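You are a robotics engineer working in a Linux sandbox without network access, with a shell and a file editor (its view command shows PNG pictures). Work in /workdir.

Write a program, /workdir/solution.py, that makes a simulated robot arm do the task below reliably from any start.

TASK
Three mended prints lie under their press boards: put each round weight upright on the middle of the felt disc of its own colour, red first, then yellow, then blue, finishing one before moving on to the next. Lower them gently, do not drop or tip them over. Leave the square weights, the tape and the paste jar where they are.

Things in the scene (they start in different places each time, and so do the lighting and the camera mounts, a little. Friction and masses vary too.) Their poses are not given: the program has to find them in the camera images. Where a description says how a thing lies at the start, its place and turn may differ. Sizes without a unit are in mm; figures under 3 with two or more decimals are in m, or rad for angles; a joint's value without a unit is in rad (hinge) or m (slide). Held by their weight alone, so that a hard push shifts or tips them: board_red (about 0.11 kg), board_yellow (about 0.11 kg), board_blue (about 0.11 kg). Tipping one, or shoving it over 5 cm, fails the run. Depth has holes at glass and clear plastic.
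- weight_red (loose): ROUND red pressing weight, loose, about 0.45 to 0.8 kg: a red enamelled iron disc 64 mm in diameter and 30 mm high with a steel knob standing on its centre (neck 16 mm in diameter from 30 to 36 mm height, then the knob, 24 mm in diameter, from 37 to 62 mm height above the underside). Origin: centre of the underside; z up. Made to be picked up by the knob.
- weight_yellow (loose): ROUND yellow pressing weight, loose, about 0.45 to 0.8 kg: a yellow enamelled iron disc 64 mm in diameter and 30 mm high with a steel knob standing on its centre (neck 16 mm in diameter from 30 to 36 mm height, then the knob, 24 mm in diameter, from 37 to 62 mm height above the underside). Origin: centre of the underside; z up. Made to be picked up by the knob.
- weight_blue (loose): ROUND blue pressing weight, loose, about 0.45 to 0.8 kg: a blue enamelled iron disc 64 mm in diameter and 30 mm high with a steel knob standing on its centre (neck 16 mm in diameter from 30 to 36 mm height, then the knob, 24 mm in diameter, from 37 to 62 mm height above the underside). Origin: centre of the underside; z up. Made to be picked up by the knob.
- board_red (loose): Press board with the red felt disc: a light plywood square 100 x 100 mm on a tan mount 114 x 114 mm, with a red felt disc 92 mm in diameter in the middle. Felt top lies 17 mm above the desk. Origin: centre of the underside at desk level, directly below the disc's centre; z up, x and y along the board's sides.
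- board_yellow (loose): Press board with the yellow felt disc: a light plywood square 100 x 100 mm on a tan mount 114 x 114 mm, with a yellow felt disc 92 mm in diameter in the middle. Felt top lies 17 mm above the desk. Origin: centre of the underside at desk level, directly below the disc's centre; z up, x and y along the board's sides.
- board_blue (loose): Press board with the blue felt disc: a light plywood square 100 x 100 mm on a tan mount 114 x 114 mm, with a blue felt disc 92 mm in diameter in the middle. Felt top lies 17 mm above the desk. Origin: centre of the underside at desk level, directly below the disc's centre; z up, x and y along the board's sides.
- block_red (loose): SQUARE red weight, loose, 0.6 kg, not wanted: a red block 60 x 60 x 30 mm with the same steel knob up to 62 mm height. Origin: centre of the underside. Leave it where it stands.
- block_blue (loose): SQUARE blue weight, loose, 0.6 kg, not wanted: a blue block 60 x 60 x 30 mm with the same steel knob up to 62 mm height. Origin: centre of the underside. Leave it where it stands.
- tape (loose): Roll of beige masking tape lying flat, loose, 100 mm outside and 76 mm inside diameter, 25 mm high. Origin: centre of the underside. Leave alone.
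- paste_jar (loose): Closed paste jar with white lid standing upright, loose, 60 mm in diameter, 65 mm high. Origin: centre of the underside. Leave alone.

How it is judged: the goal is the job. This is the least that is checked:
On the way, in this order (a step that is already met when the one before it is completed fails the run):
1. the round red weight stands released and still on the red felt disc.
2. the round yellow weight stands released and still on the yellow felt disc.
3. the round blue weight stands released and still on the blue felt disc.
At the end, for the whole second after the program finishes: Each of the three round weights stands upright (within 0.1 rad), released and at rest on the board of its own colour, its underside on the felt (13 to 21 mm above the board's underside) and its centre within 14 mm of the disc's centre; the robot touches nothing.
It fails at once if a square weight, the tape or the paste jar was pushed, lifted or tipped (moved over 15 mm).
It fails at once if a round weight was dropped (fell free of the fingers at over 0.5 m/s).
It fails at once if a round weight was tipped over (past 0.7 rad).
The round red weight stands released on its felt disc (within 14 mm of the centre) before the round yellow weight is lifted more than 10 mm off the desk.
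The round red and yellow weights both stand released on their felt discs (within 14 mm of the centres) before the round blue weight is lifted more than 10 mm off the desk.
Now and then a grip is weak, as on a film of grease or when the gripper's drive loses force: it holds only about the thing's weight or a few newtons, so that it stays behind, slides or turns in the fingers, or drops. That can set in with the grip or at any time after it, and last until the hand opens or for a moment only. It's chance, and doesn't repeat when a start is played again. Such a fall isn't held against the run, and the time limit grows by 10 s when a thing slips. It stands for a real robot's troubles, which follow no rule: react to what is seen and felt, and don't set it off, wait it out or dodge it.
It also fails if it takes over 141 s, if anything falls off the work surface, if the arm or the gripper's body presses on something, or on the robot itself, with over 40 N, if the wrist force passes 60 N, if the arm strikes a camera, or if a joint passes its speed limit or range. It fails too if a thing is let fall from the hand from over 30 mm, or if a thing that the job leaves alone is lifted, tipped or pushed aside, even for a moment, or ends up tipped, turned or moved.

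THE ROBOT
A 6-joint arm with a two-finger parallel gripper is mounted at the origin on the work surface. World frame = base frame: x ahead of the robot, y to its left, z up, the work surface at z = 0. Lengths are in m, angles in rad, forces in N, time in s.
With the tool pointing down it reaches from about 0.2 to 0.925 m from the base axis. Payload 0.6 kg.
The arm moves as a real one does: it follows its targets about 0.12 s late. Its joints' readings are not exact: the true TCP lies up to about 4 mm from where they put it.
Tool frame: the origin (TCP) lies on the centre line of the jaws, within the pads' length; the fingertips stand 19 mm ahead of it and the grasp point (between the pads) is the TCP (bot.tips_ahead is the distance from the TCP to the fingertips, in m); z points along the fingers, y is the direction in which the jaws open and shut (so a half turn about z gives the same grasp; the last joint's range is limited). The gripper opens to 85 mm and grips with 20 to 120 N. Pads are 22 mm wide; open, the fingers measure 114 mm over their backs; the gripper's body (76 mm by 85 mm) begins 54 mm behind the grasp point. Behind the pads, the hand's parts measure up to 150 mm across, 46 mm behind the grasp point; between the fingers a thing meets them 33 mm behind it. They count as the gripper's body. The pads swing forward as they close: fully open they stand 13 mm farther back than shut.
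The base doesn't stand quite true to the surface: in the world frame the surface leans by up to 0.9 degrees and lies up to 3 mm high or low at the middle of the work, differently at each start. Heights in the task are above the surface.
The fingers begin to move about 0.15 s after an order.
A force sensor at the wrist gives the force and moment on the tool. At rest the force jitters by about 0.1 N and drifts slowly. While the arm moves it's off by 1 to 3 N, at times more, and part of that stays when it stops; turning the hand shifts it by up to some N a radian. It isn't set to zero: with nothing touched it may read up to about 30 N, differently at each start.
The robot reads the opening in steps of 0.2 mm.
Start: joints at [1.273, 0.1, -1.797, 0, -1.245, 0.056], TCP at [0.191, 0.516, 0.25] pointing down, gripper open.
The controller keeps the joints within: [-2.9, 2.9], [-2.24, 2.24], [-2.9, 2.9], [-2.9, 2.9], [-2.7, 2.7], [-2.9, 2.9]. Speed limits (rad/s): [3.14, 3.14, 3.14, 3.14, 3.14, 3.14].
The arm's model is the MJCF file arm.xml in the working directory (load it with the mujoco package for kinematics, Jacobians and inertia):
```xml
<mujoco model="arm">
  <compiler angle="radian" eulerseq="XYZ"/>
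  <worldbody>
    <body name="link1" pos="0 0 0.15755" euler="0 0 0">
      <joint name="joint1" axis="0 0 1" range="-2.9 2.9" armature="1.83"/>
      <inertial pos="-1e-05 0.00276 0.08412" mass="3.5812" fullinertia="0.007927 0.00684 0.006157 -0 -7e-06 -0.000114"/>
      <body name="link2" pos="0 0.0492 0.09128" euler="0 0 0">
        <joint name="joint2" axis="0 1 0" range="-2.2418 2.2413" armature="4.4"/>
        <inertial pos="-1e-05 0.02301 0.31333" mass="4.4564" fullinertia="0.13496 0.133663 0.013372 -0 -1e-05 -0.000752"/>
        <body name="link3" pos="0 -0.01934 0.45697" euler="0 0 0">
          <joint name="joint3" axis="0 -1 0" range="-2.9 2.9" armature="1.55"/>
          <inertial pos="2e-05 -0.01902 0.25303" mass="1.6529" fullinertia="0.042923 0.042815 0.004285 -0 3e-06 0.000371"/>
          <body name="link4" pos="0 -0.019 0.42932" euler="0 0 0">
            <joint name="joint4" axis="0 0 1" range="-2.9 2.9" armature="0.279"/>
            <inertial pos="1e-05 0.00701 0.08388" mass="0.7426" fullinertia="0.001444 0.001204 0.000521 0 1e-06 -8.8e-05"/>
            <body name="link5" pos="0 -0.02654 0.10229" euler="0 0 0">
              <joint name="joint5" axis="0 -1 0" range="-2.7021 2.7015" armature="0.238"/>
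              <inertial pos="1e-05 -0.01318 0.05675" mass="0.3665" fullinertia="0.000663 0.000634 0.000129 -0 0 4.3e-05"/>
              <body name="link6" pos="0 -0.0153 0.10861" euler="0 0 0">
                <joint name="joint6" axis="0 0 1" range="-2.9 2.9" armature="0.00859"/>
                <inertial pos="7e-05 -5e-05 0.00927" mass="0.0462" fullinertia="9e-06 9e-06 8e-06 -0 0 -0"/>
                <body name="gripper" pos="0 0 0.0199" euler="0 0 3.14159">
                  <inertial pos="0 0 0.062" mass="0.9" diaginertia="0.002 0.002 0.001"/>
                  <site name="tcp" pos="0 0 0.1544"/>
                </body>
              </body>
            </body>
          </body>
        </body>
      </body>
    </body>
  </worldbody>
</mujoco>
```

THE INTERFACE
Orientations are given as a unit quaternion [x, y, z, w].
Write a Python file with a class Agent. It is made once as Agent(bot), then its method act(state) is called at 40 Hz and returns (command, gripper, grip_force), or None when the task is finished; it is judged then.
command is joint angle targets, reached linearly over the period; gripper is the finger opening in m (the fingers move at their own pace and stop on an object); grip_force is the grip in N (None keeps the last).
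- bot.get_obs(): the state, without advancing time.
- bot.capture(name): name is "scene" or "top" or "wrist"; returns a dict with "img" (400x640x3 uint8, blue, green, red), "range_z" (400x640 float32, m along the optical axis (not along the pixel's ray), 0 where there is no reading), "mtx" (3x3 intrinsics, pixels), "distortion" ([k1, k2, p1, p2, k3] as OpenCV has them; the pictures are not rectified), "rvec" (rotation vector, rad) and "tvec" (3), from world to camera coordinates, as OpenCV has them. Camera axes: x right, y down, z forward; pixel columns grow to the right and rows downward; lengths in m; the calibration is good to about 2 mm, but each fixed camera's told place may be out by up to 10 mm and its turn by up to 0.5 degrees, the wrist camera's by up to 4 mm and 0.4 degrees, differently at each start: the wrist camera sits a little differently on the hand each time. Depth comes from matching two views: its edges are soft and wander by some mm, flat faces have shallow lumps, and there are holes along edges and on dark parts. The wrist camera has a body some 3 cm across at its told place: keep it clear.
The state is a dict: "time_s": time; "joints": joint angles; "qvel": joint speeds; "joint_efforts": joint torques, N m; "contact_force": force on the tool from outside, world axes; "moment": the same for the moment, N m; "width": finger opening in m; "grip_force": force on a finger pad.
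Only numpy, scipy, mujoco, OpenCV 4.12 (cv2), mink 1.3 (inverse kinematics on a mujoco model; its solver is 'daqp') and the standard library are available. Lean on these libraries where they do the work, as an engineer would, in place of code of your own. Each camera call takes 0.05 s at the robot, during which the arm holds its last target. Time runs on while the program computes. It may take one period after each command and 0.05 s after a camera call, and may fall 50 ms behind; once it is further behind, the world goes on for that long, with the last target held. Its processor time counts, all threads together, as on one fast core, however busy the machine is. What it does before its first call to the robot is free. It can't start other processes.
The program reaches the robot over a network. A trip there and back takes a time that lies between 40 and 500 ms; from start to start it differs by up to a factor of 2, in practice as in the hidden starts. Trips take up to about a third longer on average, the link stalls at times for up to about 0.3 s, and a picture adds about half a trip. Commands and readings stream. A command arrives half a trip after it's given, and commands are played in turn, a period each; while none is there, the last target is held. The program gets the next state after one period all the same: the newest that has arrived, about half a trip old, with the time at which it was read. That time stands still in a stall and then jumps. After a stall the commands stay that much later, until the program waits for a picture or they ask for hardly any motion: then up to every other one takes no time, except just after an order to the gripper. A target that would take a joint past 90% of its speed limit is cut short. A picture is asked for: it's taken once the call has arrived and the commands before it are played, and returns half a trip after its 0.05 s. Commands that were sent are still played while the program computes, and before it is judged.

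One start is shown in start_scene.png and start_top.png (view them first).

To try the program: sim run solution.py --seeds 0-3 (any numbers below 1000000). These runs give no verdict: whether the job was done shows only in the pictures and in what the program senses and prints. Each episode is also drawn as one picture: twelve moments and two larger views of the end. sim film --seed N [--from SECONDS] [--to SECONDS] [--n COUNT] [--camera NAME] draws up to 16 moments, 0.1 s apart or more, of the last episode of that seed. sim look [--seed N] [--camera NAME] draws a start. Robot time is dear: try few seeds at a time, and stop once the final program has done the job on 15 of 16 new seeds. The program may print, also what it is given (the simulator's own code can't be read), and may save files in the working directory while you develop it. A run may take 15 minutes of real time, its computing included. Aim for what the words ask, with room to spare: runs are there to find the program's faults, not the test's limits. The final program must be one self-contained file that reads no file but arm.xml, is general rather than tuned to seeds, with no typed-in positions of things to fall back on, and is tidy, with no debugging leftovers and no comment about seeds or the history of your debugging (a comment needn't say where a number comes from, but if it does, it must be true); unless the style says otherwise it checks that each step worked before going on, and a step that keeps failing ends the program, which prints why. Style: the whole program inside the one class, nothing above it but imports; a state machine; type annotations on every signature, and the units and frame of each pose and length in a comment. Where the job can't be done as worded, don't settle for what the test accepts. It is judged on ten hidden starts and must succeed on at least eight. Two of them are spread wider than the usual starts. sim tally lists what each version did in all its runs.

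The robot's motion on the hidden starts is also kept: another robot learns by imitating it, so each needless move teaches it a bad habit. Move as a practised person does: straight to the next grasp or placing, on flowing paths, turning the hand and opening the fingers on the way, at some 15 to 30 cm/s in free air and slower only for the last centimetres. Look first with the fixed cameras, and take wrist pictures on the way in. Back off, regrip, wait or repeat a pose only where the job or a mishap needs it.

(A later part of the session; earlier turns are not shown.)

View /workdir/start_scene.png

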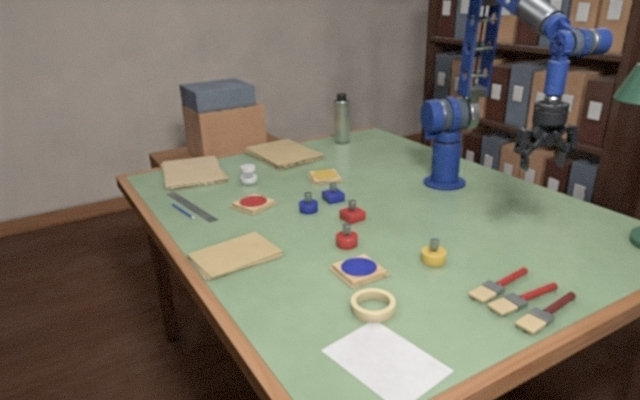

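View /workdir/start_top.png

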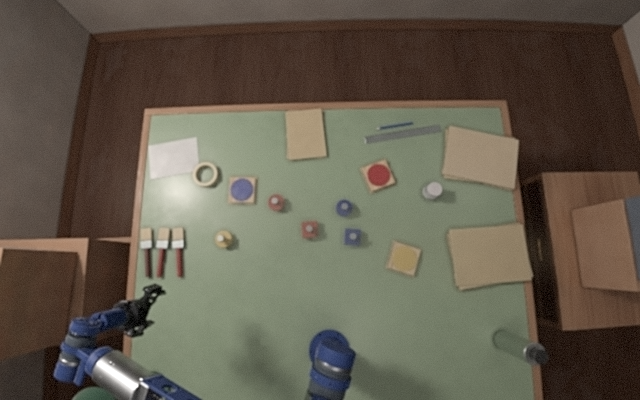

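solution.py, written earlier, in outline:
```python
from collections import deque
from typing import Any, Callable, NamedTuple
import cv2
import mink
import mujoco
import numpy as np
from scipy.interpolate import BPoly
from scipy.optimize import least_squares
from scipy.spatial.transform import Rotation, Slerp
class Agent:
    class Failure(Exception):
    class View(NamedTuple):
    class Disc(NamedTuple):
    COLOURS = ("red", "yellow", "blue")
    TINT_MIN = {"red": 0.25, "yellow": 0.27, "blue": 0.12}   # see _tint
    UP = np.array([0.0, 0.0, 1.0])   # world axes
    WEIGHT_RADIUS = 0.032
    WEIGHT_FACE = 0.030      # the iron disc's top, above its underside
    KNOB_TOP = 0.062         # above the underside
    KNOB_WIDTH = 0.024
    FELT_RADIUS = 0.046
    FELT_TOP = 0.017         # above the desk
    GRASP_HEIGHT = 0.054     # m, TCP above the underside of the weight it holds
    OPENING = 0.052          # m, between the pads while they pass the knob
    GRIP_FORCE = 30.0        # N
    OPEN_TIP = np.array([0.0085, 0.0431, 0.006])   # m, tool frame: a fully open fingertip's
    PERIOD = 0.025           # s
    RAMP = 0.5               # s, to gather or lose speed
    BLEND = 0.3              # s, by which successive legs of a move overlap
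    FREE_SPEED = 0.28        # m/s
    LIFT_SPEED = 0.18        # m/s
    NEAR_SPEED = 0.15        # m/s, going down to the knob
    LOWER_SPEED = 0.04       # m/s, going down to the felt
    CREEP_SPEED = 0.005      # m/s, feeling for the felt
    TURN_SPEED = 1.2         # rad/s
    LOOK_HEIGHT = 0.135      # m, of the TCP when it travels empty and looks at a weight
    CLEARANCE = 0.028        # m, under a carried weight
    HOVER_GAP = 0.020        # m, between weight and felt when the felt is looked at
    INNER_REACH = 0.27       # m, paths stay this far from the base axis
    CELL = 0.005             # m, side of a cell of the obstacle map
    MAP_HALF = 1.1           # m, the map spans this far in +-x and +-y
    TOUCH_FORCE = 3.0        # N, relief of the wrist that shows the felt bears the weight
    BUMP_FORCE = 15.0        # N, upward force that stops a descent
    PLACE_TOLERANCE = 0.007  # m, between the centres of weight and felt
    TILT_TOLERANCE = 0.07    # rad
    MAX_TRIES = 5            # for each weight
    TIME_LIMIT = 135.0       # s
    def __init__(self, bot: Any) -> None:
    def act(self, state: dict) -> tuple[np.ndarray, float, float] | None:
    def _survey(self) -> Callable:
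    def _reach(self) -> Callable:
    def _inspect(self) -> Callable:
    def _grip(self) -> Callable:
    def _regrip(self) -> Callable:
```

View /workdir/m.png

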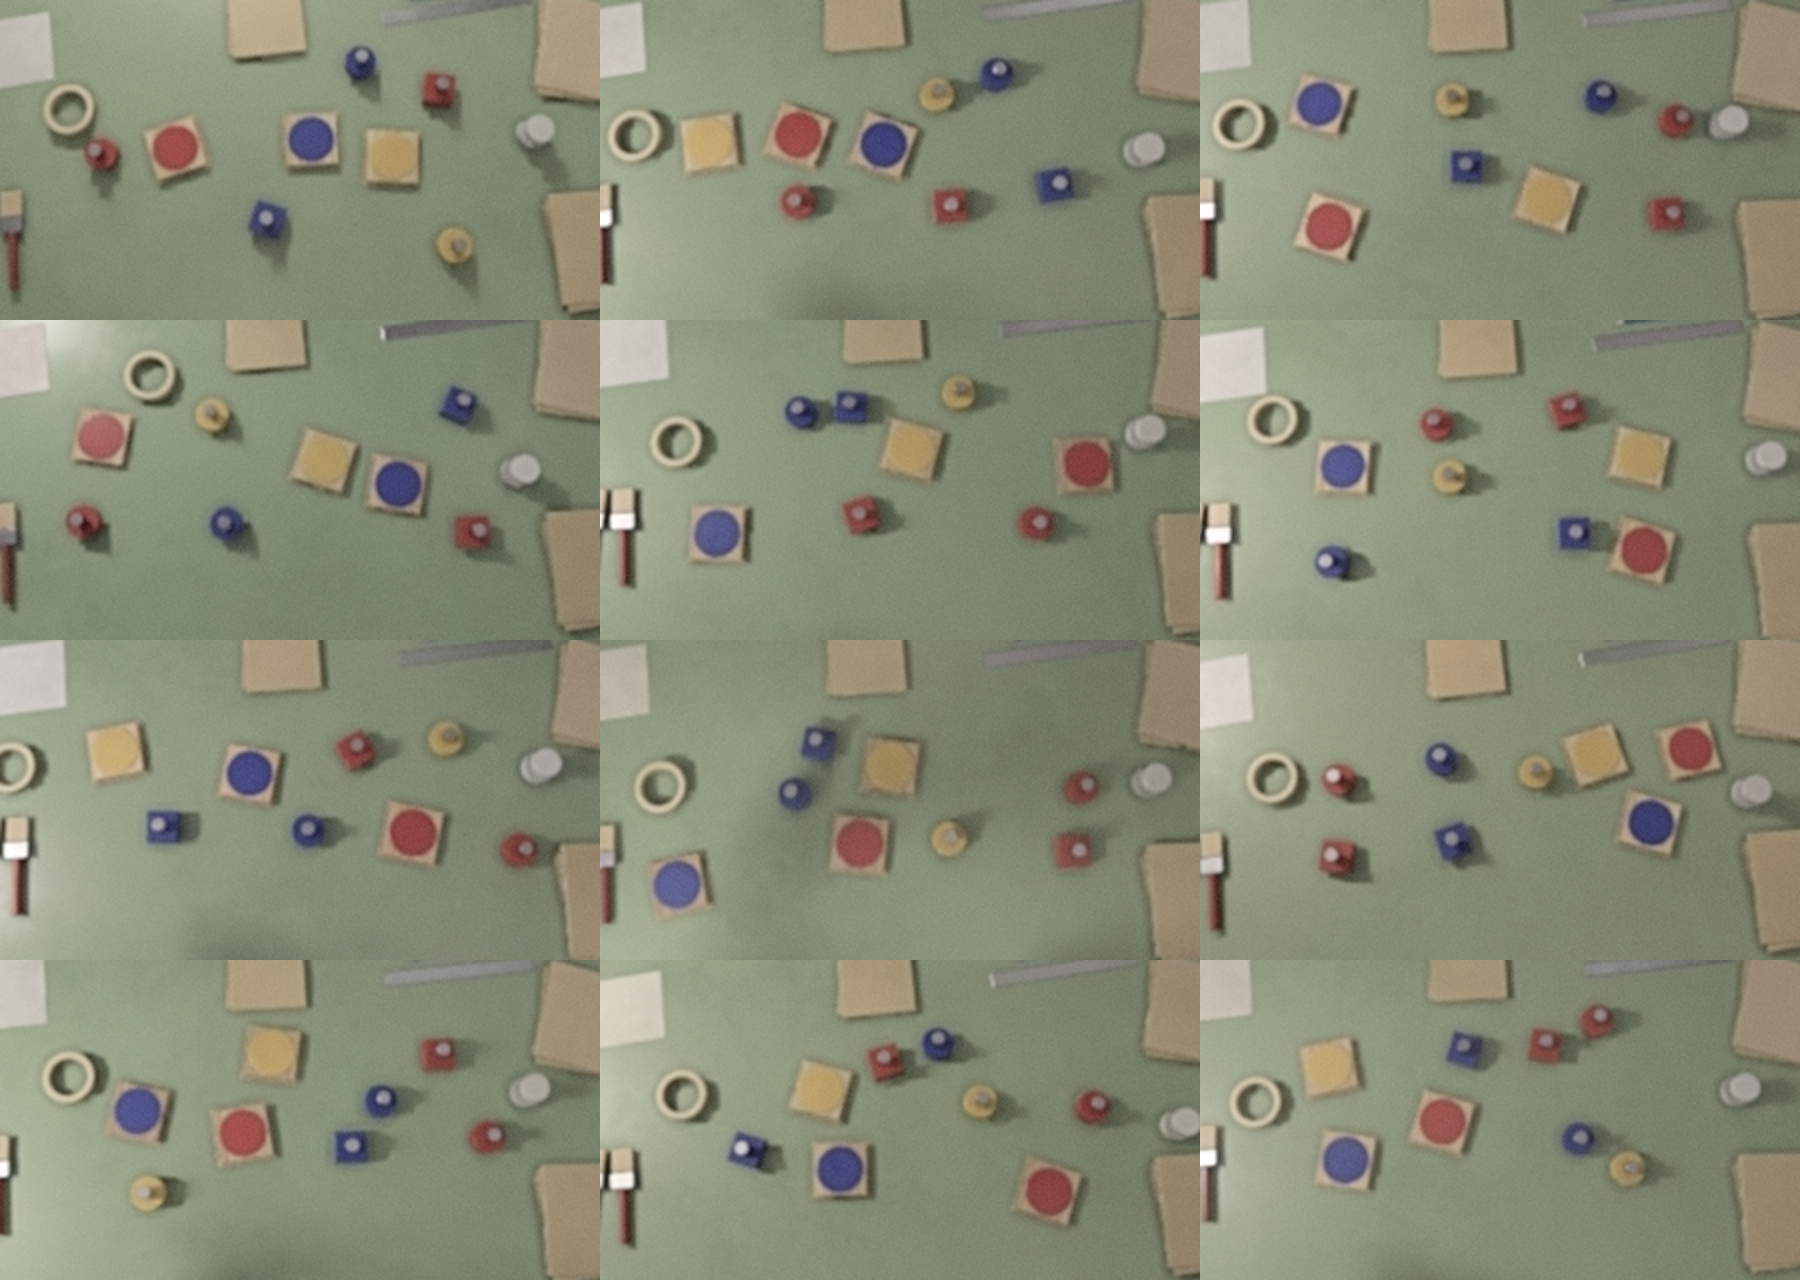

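```bash
cd /workdir; cat > t.py <<'E'
import pickle,glob,numpy as np,cv2
from solution import Agent
import matplotlib;matplotlib.use('Agg');import matplotlib.pyplot as plt
E
python t.py; cat > t.py <<'E'
import pickle,glob,numpy as np,cv2
from solution import Agent
rows=[]
pal=np.array([[0,0,0],[90,0,0],[255,0,0],[255,255,0],[0,200,0],[0,255,255],[0,128,255],[0,0,255],[255,255,255]],np.uint8)
for f in sorted(glob.glob('data/start*'))[3:10]:
    d=pickle.load(open(f,'rb'));im=cv2.GaussianBlur(d['top']['img'].astype(np.float32),(0,0),.8)[130:290,170:470]+1
    rows.append(np.hstack([cv2.resize(pal[np.digitize(Agent._tint(im,c),[.05,.1,.15,.2,.25,.3,.35,.4])],None,fx=2,fy=1.5,interpolation=0) for c in Agent.COLOURS]))
cv2.imwrite('d.png',np.vstack(rows))
E
python t.py
```

View /workdir/d.png

```text
Traceback (most recent call last):
  File "/workdir/t.py", line 3, in <module>
    import matplotlib;matplotlib.use('Agg');import matplotlib.pyplot as plt
    ^^^^^^^^^^^^^^^^^
ModuleNotFoundError: No module named 'matplotlib'
```

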